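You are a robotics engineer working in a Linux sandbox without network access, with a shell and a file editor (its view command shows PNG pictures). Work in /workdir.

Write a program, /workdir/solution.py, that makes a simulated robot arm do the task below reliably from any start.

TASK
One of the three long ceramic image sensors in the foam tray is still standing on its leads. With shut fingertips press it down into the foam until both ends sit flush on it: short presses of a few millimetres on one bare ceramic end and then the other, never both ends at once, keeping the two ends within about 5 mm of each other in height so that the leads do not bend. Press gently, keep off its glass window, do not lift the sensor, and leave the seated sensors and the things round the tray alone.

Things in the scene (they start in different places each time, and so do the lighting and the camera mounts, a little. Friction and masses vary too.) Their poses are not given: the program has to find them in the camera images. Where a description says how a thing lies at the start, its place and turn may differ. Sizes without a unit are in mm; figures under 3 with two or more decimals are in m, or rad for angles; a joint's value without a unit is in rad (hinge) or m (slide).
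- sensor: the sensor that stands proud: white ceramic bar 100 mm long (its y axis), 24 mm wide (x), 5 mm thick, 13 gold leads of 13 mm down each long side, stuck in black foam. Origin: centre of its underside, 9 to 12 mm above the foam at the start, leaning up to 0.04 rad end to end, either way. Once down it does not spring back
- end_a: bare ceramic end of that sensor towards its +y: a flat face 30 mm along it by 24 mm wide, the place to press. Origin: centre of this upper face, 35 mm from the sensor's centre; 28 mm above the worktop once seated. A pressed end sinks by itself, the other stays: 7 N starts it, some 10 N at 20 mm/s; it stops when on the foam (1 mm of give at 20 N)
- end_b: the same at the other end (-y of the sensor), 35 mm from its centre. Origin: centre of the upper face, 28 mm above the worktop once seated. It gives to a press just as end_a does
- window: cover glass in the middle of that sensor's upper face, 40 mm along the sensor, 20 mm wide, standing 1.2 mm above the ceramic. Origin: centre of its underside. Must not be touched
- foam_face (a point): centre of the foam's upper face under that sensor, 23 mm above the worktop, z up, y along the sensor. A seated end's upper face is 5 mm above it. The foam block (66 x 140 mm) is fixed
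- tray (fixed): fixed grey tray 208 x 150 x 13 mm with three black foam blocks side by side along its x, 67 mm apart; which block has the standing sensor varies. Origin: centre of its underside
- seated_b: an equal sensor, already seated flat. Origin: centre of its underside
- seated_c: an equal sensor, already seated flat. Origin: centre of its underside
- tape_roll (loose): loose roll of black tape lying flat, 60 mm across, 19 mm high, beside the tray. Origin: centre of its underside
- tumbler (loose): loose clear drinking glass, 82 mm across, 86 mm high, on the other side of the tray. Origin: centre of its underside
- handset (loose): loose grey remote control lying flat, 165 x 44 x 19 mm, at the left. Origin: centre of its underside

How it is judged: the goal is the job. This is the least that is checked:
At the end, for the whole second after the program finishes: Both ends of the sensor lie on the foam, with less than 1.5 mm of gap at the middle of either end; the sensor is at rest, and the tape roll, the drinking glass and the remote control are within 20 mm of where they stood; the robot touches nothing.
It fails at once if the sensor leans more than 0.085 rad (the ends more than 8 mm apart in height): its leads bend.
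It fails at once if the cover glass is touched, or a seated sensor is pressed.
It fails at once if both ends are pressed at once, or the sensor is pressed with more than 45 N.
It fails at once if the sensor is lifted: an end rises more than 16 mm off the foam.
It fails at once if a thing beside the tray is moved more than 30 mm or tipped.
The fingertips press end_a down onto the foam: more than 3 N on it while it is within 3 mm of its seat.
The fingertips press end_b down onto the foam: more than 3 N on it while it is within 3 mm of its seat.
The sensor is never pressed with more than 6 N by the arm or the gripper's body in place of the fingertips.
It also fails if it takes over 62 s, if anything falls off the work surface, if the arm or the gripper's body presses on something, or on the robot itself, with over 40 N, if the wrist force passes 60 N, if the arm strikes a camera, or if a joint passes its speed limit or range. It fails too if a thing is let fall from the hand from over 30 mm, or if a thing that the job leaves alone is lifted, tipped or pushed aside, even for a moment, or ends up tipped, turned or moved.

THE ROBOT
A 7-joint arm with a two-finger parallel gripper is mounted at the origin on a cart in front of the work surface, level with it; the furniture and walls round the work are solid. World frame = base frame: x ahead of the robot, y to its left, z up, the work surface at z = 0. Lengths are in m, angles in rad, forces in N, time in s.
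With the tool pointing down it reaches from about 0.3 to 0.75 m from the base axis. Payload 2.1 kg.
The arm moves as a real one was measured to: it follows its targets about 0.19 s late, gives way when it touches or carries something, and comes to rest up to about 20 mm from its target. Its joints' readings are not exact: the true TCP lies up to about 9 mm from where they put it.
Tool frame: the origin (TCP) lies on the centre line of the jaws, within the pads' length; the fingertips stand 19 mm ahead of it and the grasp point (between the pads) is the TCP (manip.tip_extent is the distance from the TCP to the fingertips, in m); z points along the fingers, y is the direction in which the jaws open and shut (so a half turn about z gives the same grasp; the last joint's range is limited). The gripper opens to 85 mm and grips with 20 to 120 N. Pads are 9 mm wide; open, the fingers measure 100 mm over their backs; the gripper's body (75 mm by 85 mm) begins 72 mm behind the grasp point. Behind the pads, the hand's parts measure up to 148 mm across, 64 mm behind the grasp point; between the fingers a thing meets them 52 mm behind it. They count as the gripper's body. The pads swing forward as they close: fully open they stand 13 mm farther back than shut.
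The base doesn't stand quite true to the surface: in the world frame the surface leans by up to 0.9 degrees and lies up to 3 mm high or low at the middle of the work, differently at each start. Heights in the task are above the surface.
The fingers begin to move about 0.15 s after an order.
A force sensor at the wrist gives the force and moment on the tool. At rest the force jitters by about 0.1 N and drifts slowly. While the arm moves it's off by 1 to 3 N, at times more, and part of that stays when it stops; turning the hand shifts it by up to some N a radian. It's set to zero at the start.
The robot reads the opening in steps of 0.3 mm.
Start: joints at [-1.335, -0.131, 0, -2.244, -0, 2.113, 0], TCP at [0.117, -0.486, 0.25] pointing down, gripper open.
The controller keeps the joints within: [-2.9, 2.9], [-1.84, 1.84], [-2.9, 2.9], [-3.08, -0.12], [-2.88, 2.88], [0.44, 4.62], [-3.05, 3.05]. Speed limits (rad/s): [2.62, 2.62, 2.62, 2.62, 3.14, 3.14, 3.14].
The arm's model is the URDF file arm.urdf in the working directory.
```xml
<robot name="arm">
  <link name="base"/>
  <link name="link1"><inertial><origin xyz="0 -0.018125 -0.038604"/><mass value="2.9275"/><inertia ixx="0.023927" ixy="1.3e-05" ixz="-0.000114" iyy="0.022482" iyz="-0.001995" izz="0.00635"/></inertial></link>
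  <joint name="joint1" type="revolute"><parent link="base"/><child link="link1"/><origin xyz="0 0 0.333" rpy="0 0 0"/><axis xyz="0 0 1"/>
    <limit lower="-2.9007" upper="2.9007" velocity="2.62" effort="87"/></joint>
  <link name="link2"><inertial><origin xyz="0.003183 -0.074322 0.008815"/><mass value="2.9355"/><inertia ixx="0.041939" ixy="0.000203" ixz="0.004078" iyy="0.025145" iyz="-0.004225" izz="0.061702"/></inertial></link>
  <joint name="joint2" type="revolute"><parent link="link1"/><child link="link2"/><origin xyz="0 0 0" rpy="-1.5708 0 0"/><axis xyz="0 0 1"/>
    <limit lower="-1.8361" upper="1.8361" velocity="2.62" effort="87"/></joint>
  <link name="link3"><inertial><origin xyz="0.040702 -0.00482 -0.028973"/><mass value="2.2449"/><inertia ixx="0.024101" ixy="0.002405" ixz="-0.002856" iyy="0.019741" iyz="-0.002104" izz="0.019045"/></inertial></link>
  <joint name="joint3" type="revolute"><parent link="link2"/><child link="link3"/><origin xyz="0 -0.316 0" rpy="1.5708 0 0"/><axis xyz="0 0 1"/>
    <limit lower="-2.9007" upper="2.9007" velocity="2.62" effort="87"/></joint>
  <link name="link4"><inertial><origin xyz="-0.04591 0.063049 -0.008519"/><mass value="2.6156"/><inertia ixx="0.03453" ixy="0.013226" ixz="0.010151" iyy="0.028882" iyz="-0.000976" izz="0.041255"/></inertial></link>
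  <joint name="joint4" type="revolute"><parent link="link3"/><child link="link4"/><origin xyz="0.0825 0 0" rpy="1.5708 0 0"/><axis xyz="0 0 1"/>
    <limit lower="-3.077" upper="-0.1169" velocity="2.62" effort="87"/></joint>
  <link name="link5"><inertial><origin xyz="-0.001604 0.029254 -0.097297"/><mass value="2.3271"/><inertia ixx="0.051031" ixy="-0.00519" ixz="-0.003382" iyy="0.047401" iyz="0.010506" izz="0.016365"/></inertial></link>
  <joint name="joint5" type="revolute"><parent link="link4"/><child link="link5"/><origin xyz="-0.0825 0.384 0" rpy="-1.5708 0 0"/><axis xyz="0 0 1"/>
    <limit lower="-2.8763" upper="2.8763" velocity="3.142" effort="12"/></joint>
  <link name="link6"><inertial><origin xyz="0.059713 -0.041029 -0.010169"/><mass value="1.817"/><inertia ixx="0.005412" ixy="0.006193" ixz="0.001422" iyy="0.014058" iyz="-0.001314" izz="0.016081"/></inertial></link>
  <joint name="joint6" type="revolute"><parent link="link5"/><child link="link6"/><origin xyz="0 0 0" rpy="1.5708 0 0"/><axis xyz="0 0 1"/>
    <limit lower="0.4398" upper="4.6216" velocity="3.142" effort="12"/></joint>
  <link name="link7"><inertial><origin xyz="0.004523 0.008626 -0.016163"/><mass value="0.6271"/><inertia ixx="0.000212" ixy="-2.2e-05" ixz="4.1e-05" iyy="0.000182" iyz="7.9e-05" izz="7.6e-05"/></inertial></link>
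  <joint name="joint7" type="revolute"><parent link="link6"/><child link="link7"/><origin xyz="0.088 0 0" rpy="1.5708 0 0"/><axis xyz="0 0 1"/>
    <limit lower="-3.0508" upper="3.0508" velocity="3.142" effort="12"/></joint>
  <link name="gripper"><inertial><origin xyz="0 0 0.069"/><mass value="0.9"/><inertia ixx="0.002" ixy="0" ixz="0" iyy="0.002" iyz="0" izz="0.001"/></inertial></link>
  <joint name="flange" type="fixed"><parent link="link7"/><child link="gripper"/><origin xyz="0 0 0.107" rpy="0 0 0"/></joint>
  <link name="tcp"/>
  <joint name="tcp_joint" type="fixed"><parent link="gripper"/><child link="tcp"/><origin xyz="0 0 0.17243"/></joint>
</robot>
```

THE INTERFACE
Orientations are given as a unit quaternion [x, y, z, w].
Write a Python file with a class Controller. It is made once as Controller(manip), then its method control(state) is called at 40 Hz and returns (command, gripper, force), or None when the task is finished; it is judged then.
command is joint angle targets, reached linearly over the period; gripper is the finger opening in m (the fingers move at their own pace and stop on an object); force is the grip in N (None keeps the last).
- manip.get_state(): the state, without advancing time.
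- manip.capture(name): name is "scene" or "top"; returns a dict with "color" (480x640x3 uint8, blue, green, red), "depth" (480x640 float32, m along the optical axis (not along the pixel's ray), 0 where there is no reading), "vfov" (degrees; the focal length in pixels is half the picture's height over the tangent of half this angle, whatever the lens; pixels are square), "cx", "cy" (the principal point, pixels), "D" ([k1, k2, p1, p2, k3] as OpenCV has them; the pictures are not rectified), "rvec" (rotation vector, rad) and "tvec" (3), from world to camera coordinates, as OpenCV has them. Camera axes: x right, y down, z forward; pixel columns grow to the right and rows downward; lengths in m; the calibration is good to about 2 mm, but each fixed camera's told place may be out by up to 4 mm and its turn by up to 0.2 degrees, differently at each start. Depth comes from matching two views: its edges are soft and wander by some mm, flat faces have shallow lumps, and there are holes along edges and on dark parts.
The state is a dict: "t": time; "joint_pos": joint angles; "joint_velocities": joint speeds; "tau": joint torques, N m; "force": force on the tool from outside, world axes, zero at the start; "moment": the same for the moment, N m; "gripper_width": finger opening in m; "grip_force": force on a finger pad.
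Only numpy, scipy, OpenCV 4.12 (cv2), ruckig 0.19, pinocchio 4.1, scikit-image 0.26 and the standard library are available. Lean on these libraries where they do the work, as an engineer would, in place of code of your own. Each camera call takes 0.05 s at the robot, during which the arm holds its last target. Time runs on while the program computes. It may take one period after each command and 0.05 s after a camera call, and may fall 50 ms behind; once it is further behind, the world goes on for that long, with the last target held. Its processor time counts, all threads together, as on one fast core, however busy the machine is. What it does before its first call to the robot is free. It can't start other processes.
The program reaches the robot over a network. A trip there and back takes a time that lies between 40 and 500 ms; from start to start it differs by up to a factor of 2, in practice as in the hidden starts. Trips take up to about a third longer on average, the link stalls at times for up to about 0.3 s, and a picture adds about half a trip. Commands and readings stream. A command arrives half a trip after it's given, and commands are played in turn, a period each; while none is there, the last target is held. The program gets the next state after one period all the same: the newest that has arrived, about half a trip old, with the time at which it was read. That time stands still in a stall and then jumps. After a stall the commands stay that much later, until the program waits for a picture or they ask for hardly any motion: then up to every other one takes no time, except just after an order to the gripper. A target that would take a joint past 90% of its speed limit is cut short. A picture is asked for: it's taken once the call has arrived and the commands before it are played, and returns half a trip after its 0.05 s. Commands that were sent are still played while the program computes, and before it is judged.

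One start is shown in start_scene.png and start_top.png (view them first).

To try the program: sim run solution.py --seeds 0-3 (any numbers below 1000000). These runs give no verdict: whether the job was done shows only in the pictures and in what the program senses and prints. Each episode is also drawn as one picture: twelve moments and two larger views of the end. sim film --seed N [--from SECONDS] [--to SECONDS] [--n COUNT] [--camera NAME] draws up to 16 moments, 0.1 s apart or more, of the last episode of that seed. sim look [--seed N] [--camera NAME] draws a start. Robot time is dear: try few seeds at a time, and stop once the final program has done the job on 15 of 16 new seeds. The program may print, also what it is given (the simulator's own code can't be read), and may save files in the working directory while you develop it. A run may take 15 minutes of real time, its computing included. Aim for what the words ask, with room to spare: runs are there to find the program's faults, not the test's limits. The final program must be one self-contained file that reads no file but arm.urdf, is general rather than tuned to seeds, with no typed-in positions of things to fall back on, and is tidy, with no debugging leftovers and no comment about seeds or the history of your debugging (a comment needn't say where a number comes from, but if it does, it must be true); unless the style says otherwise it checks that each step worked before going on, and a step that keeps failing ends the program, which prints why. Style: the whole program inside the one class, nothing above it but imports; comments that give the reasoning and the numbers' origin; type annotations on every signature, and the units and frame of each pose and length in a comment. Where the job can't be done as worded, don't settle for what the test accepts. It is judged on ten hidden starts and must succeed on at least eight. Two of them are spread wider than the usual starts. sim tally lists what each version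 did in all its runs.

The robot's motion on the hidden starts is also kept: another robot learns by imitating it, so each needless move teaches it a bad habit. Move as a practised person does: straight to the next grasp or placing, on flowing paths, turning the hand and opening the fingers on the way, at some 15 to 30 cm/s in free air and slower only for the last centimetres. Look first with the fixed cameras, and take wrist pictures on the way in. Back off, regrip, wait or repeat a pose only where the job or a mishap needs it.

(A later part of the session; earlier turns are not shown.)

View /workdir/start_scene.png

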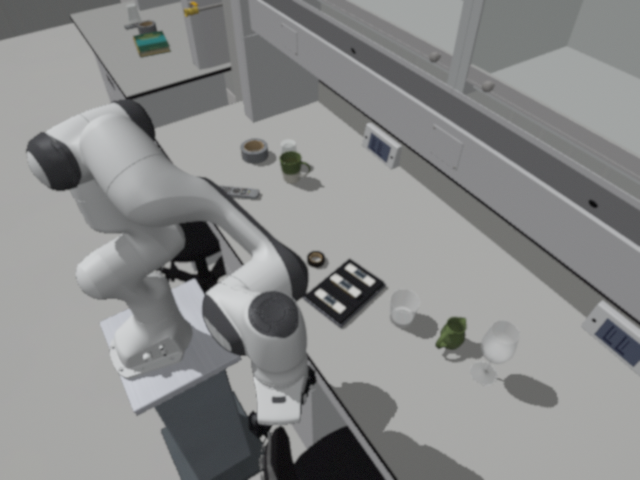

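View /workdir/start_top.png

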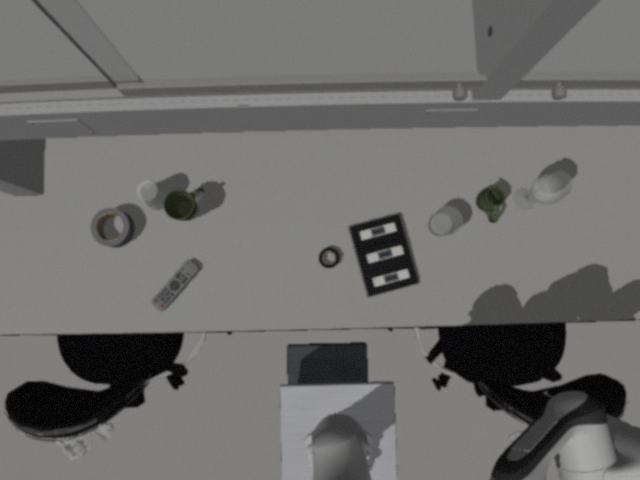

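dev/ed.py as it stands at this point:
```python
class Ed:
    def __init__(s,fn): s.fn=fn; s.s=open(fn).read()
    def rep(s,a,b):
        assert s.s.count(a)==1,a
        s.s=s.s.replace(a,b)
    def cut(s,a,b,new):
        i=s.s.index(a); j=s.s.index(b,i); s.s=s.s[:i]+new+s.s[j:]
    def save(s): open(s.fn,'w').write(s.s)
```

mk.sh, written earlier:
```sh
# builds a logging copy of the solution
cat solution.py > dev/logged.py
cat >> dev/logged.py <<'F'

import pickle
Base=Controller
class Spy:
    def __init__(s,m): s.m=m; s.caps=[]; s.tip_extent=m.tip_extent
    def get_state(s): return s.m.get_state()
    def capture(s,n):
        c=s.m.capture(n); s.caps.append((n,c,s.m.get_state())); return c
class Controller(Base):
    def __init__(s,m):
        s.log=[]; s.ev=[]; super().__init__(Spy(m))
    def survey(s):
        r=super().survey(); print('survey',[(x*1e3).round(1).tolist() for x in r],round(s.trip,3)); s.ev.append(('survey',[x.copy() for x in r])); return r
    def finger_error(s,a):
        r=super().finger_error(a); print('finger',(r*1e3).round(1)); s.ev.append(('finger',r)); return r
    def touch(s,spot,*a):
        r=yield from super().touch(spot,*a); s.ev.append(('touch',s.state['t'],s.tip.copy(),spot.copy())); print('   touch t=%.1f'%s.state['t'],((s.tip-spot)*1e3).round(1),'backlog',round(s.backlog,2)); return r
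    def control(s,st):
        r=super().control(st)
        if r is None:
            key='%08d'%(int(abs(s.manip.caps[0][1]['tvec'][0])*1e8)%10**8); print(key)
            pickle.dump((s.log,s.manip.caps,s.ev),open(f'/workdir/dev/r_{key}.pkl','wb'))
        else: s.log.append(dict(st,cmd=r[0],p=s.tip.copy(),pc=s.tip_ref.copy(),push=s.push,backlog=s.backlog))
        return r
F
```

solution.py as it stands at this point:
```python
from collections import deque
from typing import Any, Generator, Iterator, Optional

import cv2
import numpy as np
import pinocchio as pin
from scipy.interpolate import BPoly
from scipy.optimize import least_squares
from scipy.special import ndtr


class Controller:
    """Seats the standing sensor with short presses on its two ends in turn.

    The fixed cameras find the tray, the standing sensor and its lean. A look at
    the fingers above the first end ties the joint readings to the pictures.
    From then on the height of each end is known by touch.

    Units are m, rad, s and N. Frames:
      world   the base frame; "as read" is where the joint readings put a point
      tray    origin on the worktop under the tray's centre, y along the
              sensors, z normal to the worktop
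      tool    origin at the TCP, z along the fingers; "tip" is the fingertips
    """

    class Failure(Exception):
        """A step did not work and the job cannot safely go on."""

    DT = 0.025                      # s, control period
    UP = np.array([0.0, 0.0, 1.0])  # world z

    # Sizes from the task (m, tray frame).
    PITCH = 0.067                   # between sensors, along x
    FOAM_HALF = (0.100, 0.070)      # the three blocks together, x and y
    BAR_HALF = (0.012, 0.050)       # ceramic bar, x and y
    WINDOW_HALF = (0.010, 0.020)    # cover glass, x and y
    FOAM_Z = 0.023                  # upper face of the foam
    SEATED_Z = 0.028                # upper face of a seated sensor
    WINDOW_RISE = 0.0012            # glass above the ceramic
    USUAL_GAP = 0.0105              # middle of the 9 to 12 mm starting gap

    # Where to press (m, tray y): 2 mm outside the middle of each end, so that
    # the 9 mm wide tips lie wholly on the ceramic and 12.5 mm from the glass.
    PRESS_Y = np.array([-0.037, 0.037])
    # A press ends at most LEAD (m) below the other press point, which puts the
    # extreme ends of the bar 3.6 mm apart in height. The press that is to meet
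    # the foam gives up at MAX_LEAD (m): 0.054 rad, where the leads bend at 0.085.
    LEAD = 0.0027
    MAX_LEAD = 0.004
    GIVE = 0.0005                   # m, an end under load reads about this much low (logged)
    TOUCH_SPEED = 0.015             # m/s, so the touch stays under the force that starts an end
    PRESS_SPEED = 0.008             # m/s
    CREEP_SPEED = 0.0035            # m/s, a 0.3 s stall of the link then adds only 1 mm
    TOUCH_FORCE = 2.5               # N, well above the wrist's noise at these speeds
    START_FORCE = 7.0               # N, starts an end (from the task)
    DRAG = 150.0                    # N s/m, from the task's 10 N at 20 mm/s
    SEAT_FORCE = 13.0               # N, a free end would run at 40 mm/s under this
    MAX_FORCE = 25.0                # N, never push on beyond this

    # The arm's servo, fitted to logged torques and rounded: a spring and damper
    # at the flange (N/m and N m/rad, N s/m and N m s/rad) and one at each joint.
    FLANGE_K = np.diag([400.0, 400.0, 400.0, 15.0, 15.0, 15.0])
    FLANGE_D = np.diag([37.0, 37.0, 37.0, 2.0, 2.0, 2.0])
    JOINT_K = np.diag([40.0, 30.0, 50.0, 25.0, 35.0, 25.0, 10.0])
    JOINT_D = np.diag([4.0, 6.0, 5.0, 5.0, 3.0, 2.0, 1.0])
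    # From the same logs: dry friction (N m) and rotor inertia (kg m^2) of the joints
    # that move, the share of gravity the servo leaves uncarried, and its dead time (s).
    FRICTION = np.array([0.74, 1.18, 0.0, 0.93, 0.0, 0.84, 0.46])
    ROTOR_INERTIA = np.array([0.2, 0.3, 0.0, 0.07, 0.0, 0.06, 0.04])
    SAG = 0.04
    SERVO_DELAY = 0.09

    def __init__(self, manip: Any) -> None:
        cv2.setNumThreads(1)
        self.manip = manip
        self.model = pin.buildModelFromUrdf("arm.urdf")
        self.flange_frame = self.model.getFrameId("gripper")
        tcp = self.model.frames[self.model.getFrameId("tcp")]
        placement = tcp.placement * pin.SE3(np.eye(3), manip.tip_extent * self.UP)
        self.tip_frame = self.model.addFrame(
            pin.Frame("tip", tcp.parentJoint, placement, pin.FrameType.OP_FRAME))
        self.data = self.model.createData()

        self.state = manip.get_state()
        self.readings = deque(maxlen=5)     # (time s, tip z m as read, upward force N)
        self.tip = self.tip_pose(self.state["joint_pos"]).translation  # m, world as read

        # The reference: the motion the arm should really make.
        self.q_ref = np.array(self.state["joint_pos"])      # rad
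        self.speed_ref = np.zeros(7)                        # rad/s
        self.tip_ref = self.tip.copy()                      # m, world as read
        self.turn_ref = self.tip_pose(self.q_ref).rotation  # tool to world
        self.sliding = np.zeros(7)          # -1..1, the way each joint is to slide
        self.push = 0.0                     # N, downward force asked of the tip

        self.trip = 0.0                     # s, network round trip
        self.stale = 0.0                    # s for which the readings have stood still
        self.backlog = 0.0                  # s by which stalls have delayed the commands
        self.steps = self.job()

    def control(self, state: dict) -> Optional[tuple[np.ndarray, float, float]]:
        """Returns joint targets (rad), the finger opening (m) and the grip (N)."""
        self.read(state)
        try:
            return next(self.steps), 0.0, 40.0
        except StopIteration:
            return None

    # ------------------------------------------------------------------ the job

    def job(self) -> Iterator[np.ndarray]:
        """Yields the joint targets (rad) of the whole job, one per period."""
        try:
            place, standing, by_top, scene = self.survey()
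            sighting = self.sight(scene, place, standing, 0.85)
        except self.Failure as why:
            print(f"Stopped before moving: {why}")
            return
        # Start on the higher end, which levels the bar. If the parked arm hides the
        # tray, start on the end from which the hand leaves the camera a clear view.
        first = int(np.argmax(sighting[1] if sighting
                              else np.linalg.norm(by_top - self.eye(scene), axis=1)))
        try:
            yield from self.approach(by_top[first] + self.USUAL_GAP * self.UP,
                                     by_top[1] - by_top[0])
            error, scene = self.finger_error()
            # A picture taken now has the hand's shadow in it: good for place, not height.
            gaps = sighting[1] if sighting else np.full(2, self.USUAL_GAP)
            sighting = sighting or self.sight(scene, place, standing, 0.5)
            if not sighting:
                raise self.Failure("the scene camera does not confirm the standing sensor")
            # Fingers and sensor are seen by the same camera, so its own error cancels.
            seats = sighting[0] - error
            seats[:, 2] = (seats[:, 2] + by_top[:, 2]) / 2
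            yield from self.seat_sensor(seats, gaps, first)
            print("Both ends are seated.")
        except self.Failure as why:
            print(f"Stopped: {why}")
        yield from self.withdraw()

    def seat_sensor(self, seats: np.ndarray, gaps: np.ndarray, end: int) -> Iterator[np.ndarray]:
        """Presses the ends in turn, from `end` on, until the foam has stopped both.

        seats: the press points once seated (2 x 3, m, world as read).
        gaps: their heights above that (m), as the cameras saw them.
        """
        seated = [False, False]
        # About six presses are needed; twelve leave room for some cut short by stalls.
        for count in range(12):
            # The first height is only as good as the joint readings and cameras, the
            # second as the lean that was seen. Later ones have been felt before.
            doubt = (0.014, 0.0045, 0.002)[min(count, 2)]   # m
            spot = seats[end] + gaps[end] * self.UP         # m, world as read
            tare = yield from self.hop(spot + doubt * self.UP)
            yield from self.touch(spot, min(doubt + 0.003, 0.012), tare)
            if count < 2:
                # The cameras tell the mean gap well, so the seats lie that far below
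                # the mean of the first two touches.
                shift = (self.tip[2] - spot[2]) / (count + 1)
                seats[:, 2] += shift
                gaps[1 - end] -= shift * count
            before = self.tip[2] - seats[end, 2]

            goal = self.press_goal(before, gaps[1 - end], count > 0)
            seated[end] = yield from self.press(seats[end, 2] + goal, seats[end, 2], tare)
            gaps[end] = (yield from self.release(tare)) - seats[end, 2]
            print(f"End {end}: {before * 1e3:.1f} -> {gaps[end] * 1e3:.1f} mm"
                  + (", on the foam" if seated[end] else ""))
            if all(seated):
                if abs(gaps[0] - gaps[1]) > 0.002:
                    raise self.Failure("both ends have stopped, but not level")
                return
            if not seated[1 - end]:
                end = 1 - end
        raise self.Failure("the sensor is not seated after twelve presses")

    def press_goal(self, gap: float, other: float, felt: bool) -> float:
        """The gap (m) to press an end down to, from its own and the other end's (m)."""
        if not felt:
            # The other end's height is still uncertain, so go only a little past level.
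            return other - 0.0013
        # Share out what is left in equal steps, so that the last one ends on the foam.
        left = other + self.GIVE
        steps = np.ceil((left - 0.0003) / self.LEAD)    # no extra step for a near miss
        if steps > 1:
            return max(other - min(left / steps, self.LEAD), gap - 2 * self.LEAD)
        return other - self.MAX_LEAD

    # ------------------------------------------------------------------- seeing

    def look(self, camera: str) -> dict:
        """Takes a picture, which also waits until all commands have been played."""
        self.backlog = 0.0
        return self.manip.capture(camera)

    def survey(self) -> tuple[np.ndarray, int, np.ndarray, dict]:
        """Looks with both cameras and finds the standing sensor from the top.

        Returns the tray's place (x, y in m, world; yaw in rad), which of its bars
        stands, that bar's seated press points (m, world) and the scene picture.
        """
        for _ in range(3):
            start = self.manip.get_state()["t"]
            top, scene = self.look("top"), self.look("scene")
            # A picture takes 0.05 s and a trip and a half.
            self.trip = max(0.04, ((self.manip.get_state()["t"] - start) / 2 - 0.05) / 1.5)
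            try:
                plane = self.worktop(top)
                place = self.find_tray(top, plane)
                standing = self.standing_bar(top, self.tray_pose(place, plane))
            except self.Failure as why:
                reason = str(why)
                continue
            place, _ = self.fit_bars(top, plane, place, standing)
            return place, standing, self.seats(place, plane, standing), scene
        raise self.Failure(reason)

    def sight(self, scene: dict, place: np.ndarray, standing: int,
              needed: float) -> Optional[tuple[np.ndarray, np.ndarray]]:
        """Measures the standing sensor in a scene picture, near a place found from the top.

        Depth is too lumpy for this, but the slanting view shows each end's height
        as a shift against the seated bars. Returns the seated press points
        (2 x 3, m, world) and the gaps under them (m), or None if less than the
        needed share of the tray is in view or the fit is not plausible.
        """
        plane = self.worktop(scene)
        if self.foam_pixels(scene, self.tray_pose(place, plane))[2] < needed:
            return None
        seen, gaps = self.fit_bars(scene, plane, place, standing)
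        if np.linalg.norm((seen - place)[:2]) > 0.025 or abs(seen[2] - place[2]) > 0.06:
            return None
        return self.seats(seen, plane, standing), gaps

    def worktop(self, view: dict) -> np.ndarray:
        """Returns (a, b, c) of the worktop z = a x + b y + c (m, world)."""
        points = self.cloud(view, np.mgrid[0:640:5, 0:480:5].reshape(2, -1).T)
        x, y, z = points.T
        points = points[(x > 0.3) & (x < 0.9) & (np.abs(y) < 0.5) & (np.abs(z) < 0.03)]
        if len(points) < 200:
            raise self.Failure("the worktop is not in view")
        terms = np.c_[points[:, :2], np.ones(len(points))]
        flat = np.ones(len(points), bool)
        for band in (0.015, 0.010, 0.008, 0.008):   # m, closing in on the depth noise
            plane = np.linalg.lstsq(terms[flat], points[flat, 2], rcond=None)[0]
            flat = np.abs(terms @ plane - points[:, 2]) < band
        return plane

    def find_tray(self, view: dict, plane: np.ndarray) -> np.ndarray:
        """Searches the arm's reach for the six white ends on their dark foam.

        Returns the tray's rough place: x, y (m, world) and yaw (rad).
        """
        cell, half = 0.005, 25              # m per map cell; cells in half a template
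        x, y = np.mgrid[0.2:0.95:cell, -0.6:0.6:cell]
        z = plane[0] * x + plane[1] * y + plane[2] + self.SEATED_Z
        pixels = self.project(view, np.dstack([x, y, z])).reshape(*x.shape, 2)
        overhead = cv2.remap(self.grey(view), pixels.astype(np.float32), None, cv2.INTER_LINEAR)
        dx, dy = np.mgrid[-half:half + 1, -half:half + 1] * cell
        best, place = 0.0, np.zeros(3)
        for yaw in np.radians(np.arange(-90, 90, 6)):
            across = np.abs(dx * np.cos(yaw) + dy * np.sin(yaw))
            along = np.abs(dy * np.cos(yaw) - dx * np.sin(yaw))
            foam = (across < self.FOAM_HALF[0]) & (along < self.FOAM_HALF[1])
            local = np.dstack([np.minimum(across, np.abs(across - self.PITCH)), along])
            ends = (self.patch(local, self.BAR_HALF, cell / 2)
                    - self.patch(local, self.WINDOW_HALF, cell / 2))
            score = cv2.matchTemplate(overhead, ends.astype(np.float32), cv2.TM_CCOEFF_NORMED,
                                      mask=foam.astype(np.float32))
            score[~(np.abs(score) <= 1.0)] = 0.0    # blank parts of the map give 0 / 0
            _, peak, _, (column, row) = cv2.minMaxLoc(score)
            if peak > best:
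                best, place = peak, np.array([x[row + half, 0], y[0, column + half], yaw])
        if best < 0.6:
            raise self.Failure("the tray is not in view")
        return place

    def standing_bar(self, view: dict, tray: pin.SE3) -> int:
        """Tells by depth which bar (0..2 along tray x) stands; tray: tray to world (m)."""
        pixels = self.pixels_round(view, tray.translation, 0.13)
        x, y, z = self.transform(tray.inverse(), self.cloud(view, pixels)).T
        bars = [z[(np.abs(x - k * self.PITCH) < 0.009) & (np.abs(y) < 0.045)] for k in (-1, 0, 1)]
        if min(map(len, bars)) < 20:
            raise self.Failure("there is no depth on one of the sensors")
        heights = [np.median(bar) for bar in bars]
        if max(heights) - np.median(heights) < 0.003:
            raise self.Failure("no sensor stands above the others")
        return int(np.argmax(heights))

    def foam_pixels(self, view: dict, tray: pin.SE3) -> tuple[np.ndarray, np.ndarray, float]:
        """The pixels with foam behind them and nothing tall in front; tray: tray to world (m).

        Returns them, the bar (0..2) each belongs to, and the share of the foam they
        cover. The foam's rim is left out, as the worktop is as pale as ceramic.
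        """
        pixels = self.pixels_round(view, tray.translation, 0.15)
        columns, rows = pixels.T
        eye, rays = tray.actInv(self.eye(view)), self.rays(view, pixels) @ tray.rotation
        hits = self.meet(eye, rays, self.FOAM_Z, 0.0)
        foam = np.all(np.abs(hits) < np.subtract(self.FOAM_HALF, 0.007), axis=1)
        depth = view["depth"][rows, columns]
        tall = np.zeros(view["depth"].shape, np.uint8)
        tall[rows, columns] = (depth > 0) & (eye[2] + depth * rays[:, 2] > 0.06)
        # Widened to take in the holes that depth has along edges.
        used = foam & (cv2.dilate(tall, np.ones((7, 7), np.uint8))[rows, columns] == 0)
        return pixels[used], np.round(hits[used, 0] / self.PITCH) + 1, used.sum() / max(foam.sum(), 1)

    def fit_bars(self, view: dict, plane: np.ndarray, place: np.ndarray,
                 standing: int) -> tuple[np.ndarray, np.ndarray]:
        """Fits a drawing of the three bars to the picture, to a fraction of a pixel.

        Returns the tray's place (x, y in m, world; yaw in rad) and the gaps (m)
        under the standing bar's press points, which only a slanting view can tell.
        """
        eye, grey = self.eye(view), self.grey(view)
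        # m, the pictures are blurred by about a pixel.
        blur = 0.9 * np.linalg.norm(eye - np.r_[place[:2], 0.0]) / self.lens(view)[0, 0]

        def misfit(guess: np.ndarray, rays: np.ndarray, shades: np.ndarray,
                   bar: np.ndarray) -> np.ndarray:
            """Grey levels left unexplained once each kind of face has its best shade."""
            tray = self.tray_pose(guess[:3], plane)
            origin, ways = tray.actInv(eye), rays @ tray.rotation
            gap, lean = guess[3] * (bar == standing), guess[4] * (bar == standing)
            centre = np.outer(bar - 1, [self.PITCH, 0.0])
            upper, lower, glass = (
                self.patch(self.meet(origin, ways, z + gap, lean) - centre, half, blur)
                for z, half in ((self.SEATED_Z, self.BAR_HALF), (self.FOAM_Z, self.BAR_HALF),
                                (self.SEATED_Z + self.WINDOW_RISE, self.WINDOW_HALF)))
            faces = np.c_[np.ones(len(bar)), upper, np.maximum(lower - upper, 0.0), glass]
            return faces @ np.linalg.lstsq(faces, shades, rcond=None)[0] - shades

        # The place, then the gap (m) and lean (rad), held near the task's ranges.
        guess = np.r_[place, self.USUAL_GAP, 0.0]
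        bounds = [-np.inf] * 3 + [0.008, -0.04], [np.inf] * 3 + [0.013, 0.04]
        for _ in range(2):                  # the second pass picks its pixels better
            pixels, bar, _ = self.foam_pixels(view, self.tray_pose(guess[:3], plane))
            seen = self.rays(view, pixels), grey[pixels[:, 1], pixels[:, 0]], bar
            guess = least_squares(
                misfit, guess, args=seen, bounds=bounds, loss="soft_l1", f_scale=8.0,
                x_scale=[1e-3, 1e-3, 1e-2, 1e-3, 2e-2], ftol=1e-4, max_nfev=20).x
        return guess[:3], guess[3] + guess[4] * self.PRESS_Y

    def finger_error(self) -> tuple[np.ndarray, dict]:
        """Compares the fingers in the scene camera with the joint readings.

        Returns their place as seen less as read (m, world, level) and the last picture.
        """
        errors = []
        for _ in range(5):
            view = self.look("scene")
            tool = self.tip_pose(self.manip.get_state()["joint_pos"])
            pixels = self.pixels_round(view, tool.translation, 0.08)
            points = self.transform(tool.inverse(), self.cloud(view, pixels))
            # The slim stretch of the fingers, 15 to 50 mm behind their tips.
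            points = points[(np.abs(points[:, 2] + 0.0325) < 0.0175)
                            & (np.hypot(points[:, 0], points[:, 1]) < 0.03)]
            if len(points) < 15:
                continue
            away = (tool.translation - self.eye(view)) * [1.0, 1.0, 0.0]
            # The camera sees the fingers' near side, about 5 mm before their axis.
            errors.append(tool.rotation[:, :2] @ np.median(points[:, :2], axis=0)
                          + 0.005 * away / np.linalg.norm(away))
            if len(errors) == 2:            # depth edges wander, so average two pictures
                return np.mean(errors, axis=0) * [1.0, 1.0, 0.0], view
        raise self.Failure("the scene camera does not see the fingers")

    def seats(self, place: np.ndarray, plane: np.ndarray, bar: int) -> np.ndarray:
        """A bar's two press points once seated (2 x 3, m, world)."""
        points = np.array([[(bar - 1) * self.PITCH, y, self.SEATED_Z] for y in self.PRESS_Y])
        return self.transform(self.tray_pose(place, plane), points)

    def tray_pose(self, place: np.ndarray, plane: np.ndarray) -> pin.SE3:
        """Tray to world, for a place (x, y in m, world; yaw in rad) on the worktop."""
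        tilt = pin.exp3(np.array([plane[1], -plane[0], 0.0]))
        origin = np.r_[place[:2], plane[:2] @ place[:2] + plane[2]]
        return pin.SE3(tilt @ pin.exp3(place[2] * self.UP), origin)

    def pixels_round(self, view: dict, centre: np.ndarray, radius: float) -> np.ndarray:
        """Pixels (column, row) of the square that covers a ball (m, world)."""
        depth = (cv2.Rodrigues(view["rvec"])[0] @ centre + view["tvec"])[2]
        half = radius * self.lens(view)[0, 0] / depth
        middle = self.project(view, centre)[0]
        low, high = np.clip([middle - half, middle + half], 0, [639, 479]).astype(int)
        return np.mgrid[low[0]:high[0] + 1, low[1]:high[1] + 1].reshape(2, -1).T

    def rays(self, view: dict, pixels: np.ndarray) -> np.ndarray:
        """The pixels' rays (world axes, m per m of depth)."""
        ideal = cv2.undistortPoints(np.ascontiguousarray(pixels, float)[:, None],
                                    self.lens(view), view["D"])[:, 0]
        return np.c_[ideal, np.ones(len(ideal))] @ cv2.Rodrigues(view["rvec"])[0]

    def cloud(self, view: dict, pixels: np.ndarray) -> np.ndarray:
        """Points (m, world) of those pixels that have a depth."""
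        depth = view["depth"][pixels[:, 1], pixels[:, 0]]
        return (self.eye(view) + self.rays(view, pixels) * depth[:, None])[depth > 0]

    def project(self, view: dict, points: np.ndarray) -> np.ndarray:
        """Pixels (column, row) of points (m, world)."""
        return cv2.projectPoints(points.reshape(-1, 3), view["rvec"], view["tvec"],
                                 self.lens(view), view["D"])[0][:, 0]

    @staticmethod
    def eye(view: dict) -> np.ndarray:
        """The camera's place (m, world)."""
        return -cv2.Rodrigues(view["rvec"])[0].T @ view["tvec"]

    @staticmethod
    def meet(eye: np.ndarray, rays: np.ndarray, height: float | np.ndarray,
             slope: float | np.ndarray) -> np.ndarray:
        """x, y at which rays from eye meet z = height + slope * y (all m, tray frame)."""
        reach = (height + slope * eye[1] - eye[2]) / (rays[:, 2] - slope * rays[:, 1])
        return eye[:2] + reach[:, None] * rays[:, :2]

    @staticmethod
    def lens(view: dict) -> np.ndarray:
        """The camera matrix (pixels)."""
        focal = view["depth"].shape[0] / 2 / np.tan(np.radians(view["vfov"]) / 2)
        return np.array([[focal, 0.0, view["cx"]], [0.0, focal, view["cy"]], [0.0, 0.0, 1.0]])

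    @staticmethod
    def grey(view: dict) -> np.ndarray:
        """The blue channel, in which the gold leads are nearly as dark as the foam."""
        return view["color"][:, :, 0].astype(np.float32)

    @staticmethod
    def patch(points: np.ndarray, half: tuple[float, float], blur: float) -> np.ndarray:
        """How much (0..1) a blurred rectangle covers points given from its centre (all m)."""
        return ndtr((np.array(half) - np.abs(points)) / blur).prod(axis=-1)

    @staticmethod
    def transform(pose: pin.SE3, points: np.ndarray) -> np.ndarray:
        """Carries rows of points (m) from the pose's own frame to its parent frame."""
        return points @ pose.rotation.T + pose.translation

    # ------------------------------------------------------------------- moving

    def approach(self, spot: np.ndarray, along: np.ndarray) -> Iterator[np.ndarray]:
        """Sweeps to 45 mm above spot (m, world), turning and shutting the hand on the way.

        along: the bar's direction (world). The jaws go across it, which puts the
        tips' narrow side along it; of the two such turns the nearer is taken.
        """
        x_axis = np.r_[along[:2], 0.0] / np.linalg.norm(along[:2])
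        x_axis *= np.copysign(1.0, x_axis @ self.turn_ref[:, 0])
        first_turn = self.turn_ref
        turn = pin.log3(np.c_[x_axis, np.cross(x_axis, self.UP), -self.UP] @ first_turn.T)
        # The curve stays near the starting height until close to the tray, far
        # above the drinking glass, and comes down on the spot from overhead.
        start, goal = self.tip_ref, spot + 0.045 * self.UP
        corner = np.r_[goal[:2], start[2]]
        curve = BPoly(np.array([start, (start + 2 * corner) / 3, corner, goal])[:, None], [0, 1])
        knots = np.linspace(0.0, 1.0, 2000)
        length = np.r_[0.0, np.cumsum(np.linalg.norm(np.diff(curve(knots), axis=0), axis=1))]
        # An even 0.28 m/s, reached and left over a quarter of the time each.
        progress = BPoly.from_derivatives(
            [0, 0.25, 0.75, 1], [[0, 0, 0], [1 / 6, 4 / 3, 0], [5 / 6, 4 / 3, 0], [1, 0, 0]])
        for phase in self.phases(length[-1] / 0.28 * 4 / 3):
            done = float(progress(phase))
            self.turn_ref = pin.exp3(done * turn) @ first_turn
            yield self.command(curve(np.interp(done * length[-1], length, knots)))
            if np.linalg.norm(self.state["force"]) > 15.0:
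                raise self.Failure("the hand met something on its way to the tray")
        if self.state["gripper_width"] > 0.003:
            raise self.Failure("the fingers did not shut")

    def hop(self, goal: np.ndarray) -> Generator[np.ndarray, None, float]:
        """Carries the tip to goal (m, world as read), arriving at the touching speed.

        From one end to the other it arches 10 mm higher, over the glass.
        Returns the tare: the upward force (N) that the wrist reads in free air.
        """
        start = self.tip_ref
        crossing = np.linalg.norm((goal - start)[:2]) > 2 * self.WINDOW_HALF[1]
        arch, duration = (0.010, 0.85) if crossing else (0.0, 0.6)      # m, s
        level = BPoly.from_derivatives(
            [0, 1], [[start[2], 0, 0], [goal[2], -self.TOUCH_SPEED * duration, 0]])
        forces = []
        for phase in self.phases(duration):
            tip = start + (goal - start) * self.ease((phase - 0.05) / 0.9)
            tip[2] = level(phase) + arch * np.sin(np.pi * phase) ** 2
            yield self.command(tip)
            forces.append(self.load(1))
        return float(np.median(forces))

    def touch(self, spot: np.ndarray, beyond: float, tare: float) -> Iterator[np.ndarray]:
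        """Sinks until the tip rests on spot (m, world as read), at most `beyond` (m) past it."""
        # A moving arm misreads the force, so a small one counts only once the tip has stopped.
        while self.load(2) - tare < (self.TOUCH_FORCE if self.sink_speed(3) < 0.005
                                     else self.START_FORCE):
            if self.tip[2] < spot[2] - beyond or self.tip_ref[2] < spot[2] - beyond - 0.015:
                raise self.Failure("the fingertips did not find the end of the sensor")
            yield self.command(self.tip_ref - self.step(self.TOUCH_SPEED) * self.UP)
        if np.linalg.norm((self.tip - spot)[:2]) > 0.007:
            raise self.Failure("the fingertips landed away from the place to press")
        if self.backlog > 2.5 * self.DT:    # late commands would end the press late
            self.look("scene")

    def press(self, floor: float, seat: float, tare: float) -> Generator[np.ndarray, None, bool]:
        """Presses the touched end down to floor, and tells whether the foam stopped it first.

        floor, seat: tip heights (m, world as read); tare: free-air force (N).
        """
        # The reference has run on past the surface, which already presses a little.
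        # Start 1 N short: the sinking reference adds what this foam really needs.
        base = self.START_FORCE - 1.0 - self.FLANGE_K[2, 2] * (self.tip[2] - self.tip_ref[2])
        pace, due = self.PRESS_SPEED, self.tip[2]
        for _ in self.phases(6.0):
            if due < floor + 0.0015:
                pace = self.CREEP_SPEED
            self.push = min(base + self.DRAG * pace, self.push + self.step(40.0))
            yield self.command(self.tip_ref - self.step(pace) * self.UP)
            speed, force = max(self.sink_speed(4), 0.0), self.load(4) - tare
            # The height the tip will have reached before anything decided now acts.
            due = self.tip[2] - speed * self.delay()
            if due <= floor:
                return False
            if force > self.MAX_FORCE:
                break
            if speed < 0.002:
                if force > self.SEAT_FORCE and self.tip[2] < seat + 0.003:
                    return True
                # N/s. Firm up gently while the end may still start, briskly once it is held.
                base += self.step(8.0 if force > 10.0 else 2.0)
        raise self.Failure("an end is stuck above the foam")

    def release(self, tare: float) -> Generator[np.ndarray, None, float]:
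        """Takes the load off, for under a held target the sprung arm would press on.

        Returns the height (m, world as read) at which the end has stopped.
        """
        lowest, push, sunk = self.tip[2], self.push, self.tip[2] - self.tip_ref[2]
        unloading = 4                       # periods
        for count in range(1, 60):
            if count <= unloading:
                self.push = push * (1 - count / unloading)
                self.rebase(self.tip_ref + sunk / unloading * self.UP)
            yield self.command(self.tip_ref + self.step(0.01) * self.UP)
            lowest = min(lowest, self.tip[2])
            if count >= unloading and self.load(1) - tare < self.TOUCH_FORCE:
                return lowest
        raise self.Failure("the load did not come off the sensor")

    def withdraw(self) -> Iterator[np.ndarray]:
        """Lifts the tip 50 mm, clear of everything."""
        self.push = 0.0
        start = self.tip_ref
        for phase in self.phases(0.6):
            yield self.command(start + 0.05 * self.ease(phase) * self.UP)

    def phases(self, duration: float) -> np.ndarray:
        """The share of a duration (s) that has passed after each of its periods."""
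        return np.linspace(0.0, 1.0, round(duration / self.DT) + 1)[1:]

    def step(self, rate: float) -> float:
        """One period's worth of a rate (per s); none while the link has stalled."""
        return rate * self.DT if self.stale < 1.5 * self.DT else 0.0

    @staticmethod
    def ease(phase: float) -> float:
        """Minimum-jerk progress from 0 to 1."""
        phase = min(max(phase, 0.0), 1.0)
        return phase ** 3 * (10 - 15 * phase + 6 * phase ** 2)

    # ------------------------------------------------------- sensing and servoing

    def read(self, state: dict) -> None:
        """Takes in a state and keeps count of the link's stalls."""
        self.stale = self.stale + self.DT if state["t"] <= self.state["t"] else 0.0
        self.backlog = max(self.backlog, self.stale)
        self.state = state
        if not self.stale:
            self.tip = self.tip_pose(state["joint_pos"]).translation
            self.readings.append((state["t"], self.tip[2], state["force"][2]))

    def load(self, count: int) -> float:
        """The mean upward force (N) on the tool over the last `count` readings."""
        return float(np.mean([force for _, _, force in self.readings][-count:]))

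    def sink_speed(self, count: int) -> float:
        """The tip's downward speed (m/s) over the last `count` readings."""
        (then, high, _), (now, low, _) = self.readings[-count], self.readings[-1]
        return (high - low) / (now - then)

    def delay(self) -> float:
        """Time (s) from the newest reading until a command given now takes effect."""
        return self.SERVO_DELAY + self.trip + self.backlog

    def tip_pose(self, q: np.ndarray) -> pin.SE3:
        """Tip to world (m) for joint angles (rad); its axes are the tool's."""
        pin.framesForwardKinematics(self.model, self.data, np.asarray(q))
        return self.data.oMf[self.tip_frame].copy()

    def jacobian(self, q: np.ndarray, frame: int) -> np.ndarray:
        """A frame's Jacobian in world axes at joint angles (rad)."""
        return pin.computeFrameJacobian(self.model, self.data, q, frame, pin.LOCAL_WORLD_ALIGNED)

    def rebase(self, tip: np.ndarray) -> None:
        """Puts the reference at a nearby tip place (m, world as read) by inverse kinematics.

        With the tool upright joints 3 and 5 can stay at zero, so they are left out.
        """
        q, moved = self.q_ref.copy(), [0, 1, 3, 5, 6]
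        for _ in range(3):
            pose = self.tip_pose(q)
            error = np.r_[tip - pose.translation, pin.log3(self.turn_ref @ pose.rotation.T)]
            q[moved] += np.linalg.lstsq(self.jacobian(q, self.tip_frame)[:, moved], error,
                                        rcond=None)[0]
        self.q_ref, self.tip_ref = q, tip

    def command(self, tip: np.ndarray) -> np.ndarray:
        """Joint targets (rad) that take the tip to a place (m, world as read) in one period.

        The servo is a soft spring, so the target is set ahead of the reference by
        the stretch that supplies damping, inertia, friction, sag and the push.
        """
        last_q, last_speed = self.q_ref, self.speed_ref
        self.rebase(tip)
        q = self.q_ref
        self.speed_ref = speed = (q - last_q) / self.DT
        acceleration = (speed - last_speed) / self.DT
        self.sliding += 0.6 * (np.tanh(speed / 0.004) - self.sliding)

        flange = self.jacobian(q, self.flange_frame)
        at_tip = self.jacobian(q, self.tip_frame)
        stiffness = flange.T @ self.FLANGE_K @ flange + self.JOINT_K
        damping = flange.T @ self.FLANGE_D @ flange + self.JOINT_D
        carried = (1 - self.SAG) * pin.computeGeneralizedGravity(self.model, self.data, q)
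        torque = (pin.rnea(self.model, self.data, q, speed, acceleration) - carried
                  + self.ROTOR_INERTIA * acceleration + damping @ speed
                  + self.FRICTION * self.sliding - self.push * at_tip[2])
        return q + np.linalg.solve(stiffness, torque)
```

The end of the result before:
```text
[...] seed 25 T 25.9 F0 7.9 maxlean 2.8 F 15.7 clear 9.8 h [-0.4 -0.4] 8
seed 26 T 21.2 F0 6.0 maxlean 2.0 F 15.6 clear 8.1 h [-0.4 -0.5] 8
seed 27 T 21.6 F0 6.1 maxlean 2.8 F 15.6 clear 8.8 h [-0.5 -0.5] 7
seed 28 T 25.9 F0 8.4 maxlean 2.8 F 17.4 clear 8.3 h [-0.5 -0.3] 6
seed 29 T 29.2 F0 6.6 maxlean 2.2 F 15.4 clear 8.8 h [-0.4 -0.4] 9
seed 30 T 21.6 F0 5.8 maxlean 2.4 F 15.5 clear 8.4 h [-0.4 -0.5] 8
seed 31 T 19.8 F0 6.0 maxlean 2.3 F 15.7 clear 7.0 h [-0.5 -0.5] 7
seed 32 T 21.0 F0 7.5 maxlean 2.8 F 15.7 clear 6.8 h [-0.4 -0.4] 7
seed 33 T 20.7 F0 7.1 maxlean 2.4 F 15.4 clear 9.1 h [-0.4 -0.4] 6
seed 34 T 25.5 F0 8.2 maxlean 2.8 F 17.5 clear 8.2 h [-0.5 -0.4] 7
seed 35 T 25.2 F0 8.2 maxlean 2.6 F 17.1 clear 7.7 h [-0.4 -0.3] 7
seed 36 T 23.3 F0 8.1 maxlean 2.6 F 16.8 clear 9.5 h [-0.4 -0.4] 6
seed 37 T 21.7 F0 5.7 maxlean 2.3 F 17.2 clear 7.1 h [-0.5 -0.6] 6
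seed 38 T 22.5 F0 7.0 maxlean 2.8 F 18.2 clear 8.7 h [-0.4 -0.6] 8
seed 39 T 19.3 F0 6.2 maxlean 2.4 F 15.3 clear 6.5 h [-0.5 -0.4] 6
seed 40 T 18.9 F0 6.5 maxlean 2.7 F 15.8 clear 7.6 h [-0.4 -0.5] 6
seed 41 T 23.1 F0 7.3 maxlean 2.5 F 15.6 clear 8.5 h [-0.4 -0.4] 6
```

```bash
cd /workdir; OMP_NUM_THREADS=1 python3 dev/off.py 0 2 0
```

View /workdir/dev/a.png

```text
End 0: 12.5 -> 9.9 mm
End 1: 9.9 -> 7.9 mm
End 0: 10.2 -> 5.2 mm
End 1: 8.0 -> 2.7 mm
End 0: 5.4 -> 2.2 mm
End 1: 2.9 -> -0.6 mm
End 0: 2.4 -> -1.1 mm, on the foam
End 1: -0.3 -> -1.1 mm, on the foam
Both ends are seated.
seed 0 T 23.6 F0 7.7 maxlean 2.8 F 15.4 clear 7.8 h [-0.4 -0.4]
End 1: 9.7 -> 7.4 mm
End 0: 8.4 -> 5.6 mm
End 1: 8.0 -> 4.6 mm
End 0: 5.8 -> 2.7 mm
End 1: 4.8 -> 1.9 mm
End 0: 2.9 -> -0.9 mm
End 1: 2.0 -> -1.6 mm, on the foam
End 0: -0.7 -> -1.7 mm, on the foam
Both ends are seated.
seed 1 T 21.9 F0 6.7 maxlean 2.8 F 15.5 clear 7.8 h [-0.4 -0.4]
```

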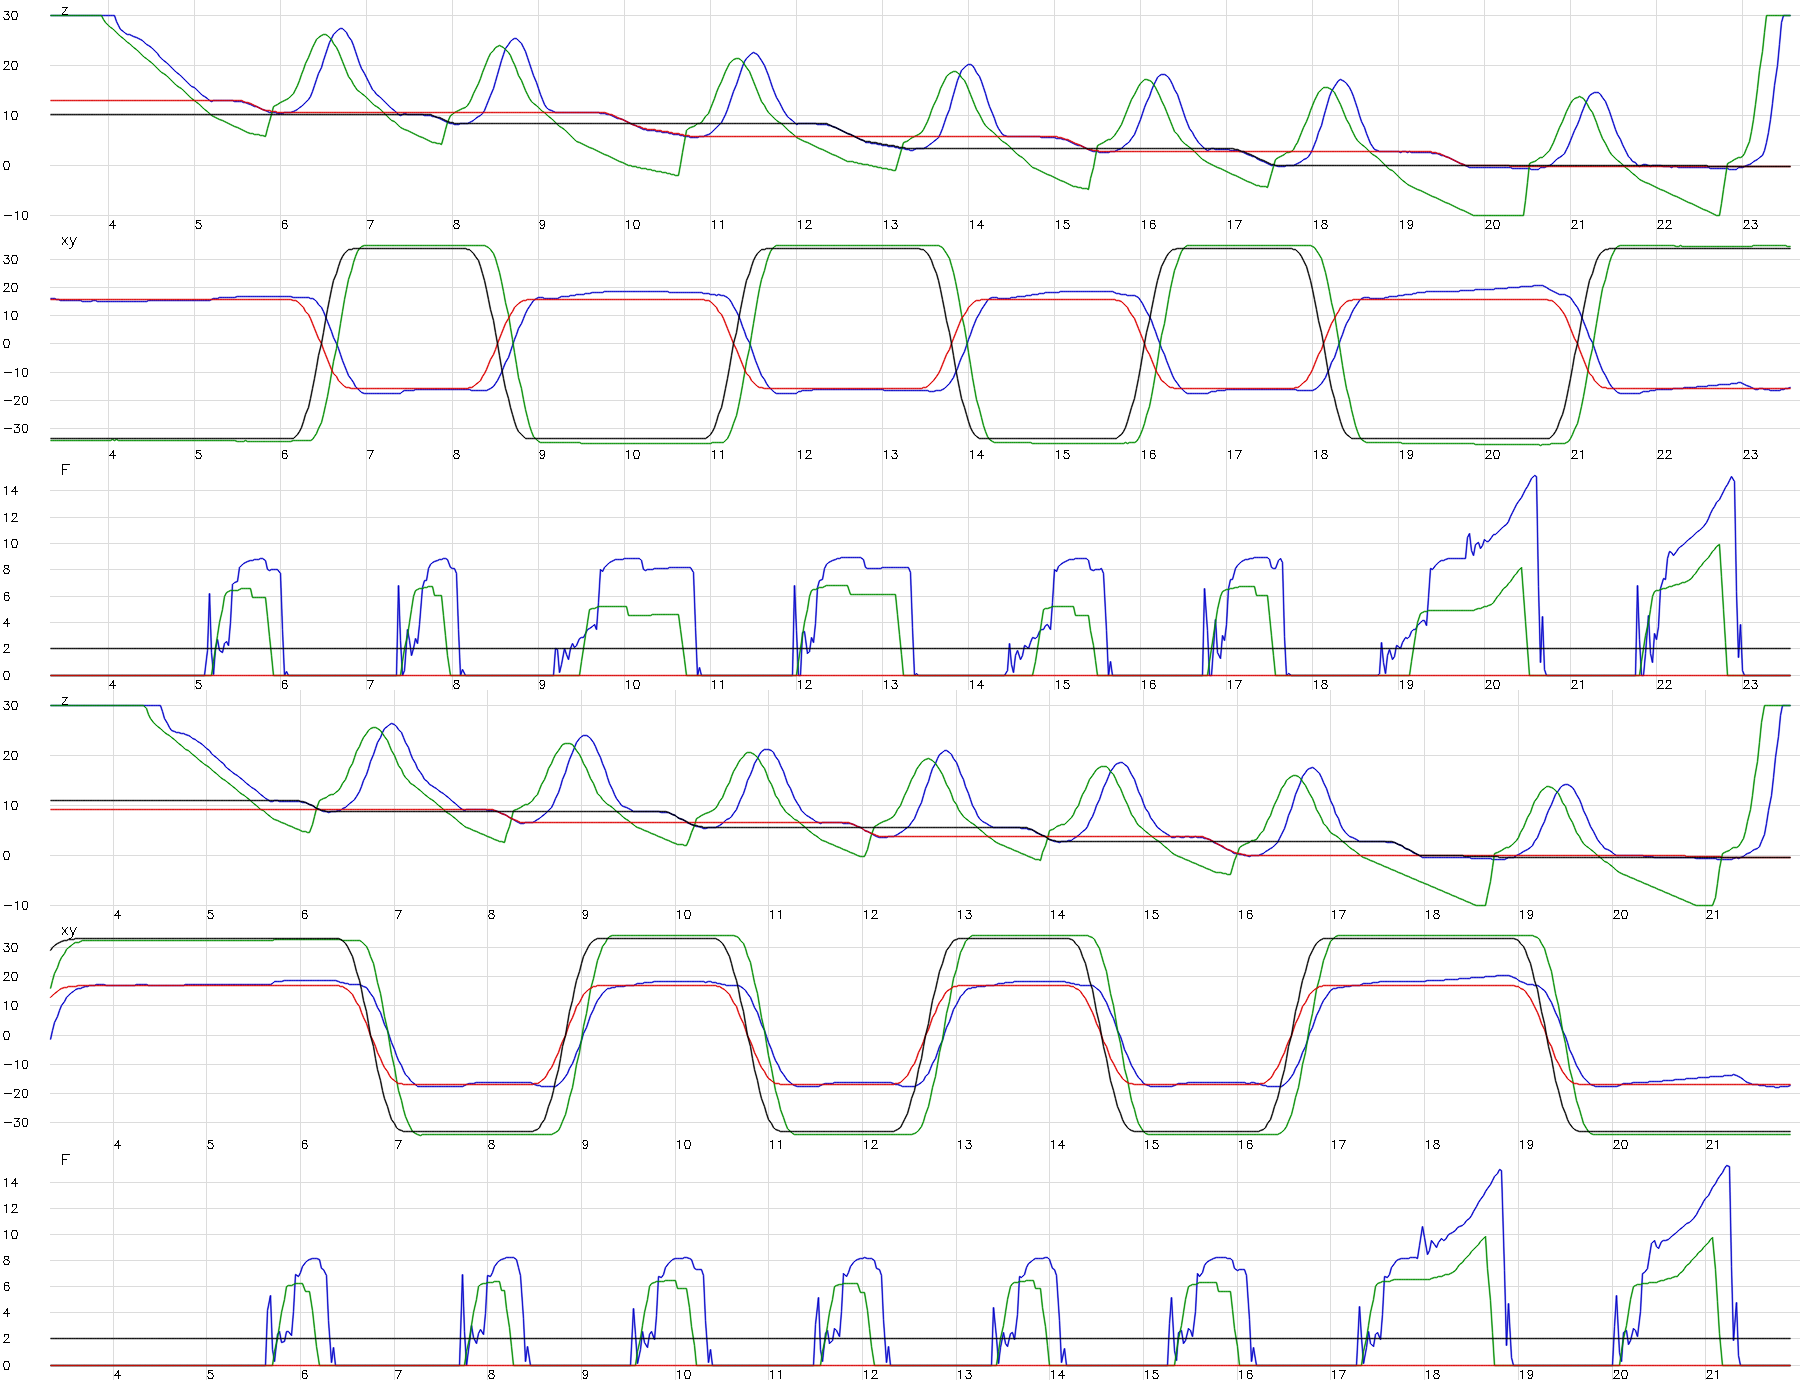

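```bash
cd /workdir; PYTHONPATH=dev python3 - <<'E'
from ed import *
e=Ed('solution.py')
e.rep('''        pace, due = self.PRESS_SPEED, self.tip[2]
        for _ in self.phases(6.0):
            if due < floor + 0.0015:
                pace = self.CREEP_SPEED
''','''        pace, due, crept = self.PRESS_SPEED, self.tip[2], 0.0   # m/s; m, world as read; s
        for _ in self.phases(6.0):
            if crept or due < floor + 0.0012:
                pace, crept = self.CREEP_SPEED, crept + self.DT
''')
e.rep('''            # The height the tip will have reached before anything decided now acts.
            due = self.tip[2] - speed * self.delay()
''','''            # The height the tip will have reached before anything decided now acts,
            # allowing for a slowing down that is ordered but not yet seen.
            slowing = np.clip(speed - pace, 0.0, self.PRESS_SPEED - pace)
            due = self.tip[2] - speed * self.delay() + slowing * min(crept, self.delay())
''')
e.save()
E
export OMP_NUM_THREADS=1; (python3 dev/off.py 10 26 .2 > dev/o2.txt &  python3 dev/off.py 26 42 .2 > dev/o3.txt & python3 dev/off.py 0 10 0 > dev/o1.txt; wait); for f in 1 2 3; do awk '/^End/{n++} /^Stop/{print} /^seed/{print $0, n; n=0}' dev/o$f.txt; done; grep -q Both dev/o1.txt && sh dev/mk.sh && sim run dev/logged.py --seeds 8-10
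```

```text
seed 0 T 20.7 F0 7.7 maxlean 2.9 F 15.5 clear 7.8 h [-0.4 -0.4] 6
seed 1 T 19.6 F0 6.7 maxlean 3.4 F 15.4 clear 7.8 h [-0.4 -0.4] 6
seed 2 T 18.5 F0 5.7 maxlean 2.5 F 15.0 clear 9.0 h [-0.5 -0.5] 6
seed 3 T 16.8 F0 6.0 maxlean 3.5 F 15.5 clear 7.7 h [-0.5 -0.5] 5
seed 4 T 19.9 F0 6.0 maxlean 2.5 F 15.5 clear 6.7 h [-0.5 -0.5] 7
seed 5 T 20.2 F0 5.6 maxlean 2.8 F 15.7 clear 9.3 h [-0.5 -0.5] 7
seed 6 T 17.7 F0 6.5 maxlean 2.9 F 15.9 clear 7.6 h [-0.5 -0.4] 6
seed 7 T 19.1 F0 8.0 maxlean 2.2 F 15.5 clear 6.7 h [-0.4 -0.4] 6
seed 8 T 17.9 F0 6.6 maxlean 2.7 F 15.5 clear 8.7 h [-0.4 -0.4] 5
seed 9 T 18.9 F0 8.3 maxlean 2.3 F 15.5 clear 9.7 h [-0.3 -0.4] 5
seed 10 T 22.9 F0 8.0 maxlean 2.4 F 15.4 clear 9.1 h [-0.4 -0.3] 6
seed 11 T 18.6 F0 5.9 maxlean 2.5 F 15.7 clear 6.5 h [-0.5 -0.5] 6
seed 12 T 17.1 F0 5.8 maxlean 2.7 F 15.5 clear 7.3 h [-0.5 -0.5] 5
seed 13 T 19.6 F0 5.5 maxlean 3.2 F 15.5 clear 6.5 h [-0.5 -0.5] 6
seed 14 T 20.8 F0 7.6 maxlean 2.3 F 15.5 clear 8.3 h [-0.4 -0.4] 6
seed 15 T 20.8 F0 6.5 maxlean 2.8 F 15.5 clear 9.0 h [-0.4 -0.4] 6
seed 16 T 23.7 F0 8.1 maxlean 2.9 F 17.2 clear 10.5 h [-0.4 -0.5] 5
seed 17 T 19.0 F0 7.3 maxlean 3.0 F 15.7 clear 7.8 h [-0.4 -0.4] 6
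seed 18 T 21.8 F0 7.2 maxlean 2.8 F 15.6 clear 8.0 h [-0.4 -0.4] 6
seed 19 T 24.7 F0 7.1 maxlean 2.8 F 18.8 clear 8.8 h [-0.6 -0.6] 6
seed 20 T 18.4 F0 8.5 maxlean 2.6 F 15.4 clear 8.1 h [-0.3 -0.3] 5
seed 21 T 19.5 F0 5.8 maxlean 2.8 F 15.9 clear 6.6 h [-0.5 -0.5] 7
seed 22 T 20.0 F0 8.0 maxlean 3.1 F 15.2 clear 9.6 h [-0.4 -0.3] 5
seed 23 T 16.3 F0 6.2 maxlean 2.5 F 15.6 clear 7.2 h [-0.5 -0.4] 5
seed 24 T 21.6 F0 5.8 maxlean 2.9 F 15.8 clear 7.5 h [-0.5 -0.5] 7
seed 25 T 22.8 F0 7.9 maxlean 2.5 F 17.1 clear 9.8 h [-0.5 -0.4] 6
seed 26 T 19.5 F0 6.0 maxlean 2.5 F 15.4 clear 8.1 h [-0.5 -0.4] 7
seed 27 T 21.6 F0 6.1 maxlean 3.2 F 15.4 clear 8.8 h [-0.4 -0.5] 7
seed 28 T 23.3 F0 8.4 maxlean 2.7 F 15.8 clear 8.1 h [-0.3 -0.4] 6
seed 29 T 23.5 F0 6.6 maxlean 2.4 F 17.1 clear 9.9 h [-0.4 -0.5] 6
seed 30 T 20.0 F0 5.8 maxlean 2.6 F 15.2 clear 8.2 h [-0.5 -0.4] 7
seed 31 T 18.7 F0 6.0 maxlean 2.3 F 15.2 clear 7.4 h [-0.4 -0.5] 6
seed 32 T 18.5 F0 7.5 maxlean 2.9 F 15.6 clear 6.8 h [-0.4 -0.4] 5
seed 33 T 19.4 F0 7.1 maxlean 2.9 F 17.3 clear 9.5 h [-0.4 -0.5] 5
seed 34 T 24.6 F0 8.2 maxlean 2.6 F 15.3 clear 7.7 h [-0.4 -0.3] 6
seed 35 T 21.6 F0 8.2 maxlean 2.9 F 17.4 clear 4.6 h [-0.3 -0.5] 6
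seed 36 T 22.9 F0 8.1 maxlean 2.6 F 15.5 clear 9.5 h [-0.4 -0.4] 6
seed 37 T 21.3 F0 5.7 maxlean 2.9 F 15.5 clear 9.3 h [-0.5 -0.5] 6
seed 38 T 19.0 F0 7.0 maxlean 2.8 F 15.4 clear 8.7 h [-0.4 -0.4] 6
seed 39 T 18.7 F0 6.2 maxlean 3.1 F 15.4 clear 6.6 h [-0.5 -0.5] 6
seed 40 T 17.0 F0 6.5 maxlean 2.8 F 15.4 clear 7.6 h [-0.4 -0.4] 5
seed 41 T 20.3 F0 7.3 maxlean 3.2 F 15.0 clear 8.6 h [-0.4 -0.4] 5
seed 8: ran (21.05 s, 0.22 s of it while the program computed)
  peaks (forces smoothed over 0.04 s; joint_speed as a share of its limit): {'wrist_N': 16.09, 'joint_speed': 0.32}
  printed:
    survey [0.488 0.05  0.23 ] 1 0.075
    sight None
    finger [2.6 1.7 0. ]
    sight [array([ 6.8,  2. , -2.3]), array([10.3, 10.8])]
       touch t=6.2 [ 0.6 -0.2  3. ] backlog 0.0
    End 1: 10.5 -> 8.1 mm
       touch t=8.1 [ 0.7 -0.6  0.3] backlog 0.0
    End 0: 10.6 -> 6.1 mm
       touch t=9.9 [-0.1 -0.5  0.4] backlog 0.03
    End 1: 8.4 -> 4.0 mm
       touch t=11.7 [ 0.4 -0.8  0.4] backlog 0.03
    End 0: 6.5 -> 2.2 mm
       touch t=13.5 [-0.1 -0.4  0.4] backlog 0.03
    End 1: 4.5 -> -0.8 mm
       touch t=15.6 [0.3 0.1 0.4] backlog 0.05
    End 0: 2.6 -> -0.7 mm, on the foam
       touch t=17.8 [-0.1 -0.4  0.4] backlog 0.0
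    End 1: -0.5 -> -1.6 mm, on the foam
    Both ends are seated.
    06788158
seed 9: ran (18.64 s, 0.23 s of it while the program computed)
  peaks (forces smoothed over 0.04 s; joint_speed as a share of its limit): {'wrist_N': 15.51, 'joint_speed': 0.29}
  printed:
    survey [ 0.502 -0.042  0.219] 0 0.083
    sight None
    finger [-5.1  8.4  0. ]
    sight [array([-5.2,  2.6,  1.8]), array([ 9.8, 10.4])]
       touch t=5.6 [ 1.1 -0.5  1.8] backlog 0.0
    End 1: 10.5 -> 8.4 mm
       touch t=7.6 [ 1.3 -0.8 -0.8] backlog 0.0
    End 0: 10.1 -> 5.8 mm
       touch t=9.4 [-0.  -0.6  0.2] backlog 0.0
    End 1: 9.0 -> 4.1 mm
       touch t=11.3 [ 0.8 -0.8  0.6] backlog 0.0
    End 0: 6.4 -> 1.6 mm
       touch t=13.1 [-0.1 -0.6  0.1] backlog 0.0
    End 1: 4.2 -> -1.1 mm, on the foam
       touch t=15.9 [ 0.8 -0.9  0.6] backlog 0.0
    End 0: 2.2 -> -0.3 mm, on the foam
    Both ends are seated.
    07332239
seed 10: ran (20.12 s, 0.23 s of it while the program computed)
  peaks (forces smoothed over 0.04 s; joint_speed as a share of its limit): {'wrist_N': 15.32, 'joint_speed': 0.27}
  printed:
    survey [ 0.591 -0.087 -0.283] 1 0.053
    sight [array([ 3.5,  1.1, -3.2]), array([11.7, 10.6])]
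    finger [-2.1  7.8  0. ]
       touch t=5.8 [ 0.1 -0.7 -1. ] backlog 0.0
    End 0: 11.7 -> 8.8 mm
       touch t=7.7 [-0.2 -0.4 -1.1] backlog 0.0
    End 1: 10.1 -> 7.0 mm
       touch t=9.5 [-0.6 -1.3  0.5] backlog 0.0
    End 0: 9.8 -> 4.5 mm
       touch t=11.6 [-0.5 -0.5  0.5] backlog 0.0
    End 1: 7.5 -> 2.0 mm
       touch t=13.9 [-0.6  0.5  0.6] backlog 0.0
    End 0: 5.1 -> -0.1 mm, on the foam
       touch t=16.8 [-0.5 -0.5  0.4] backlog 0.0
    End 1: 2.4 -> -0.8 mm, on the foam
    Both ends are seated.
    05615423
seed 8 drawn, picture: /workdir/pics/film_24_8.png
seed 9 drawn, picture: /workdir/pics/film_24_9.png
seed 10 drawn, picture: /workdir/pics/film_24_10.png
3 run
```

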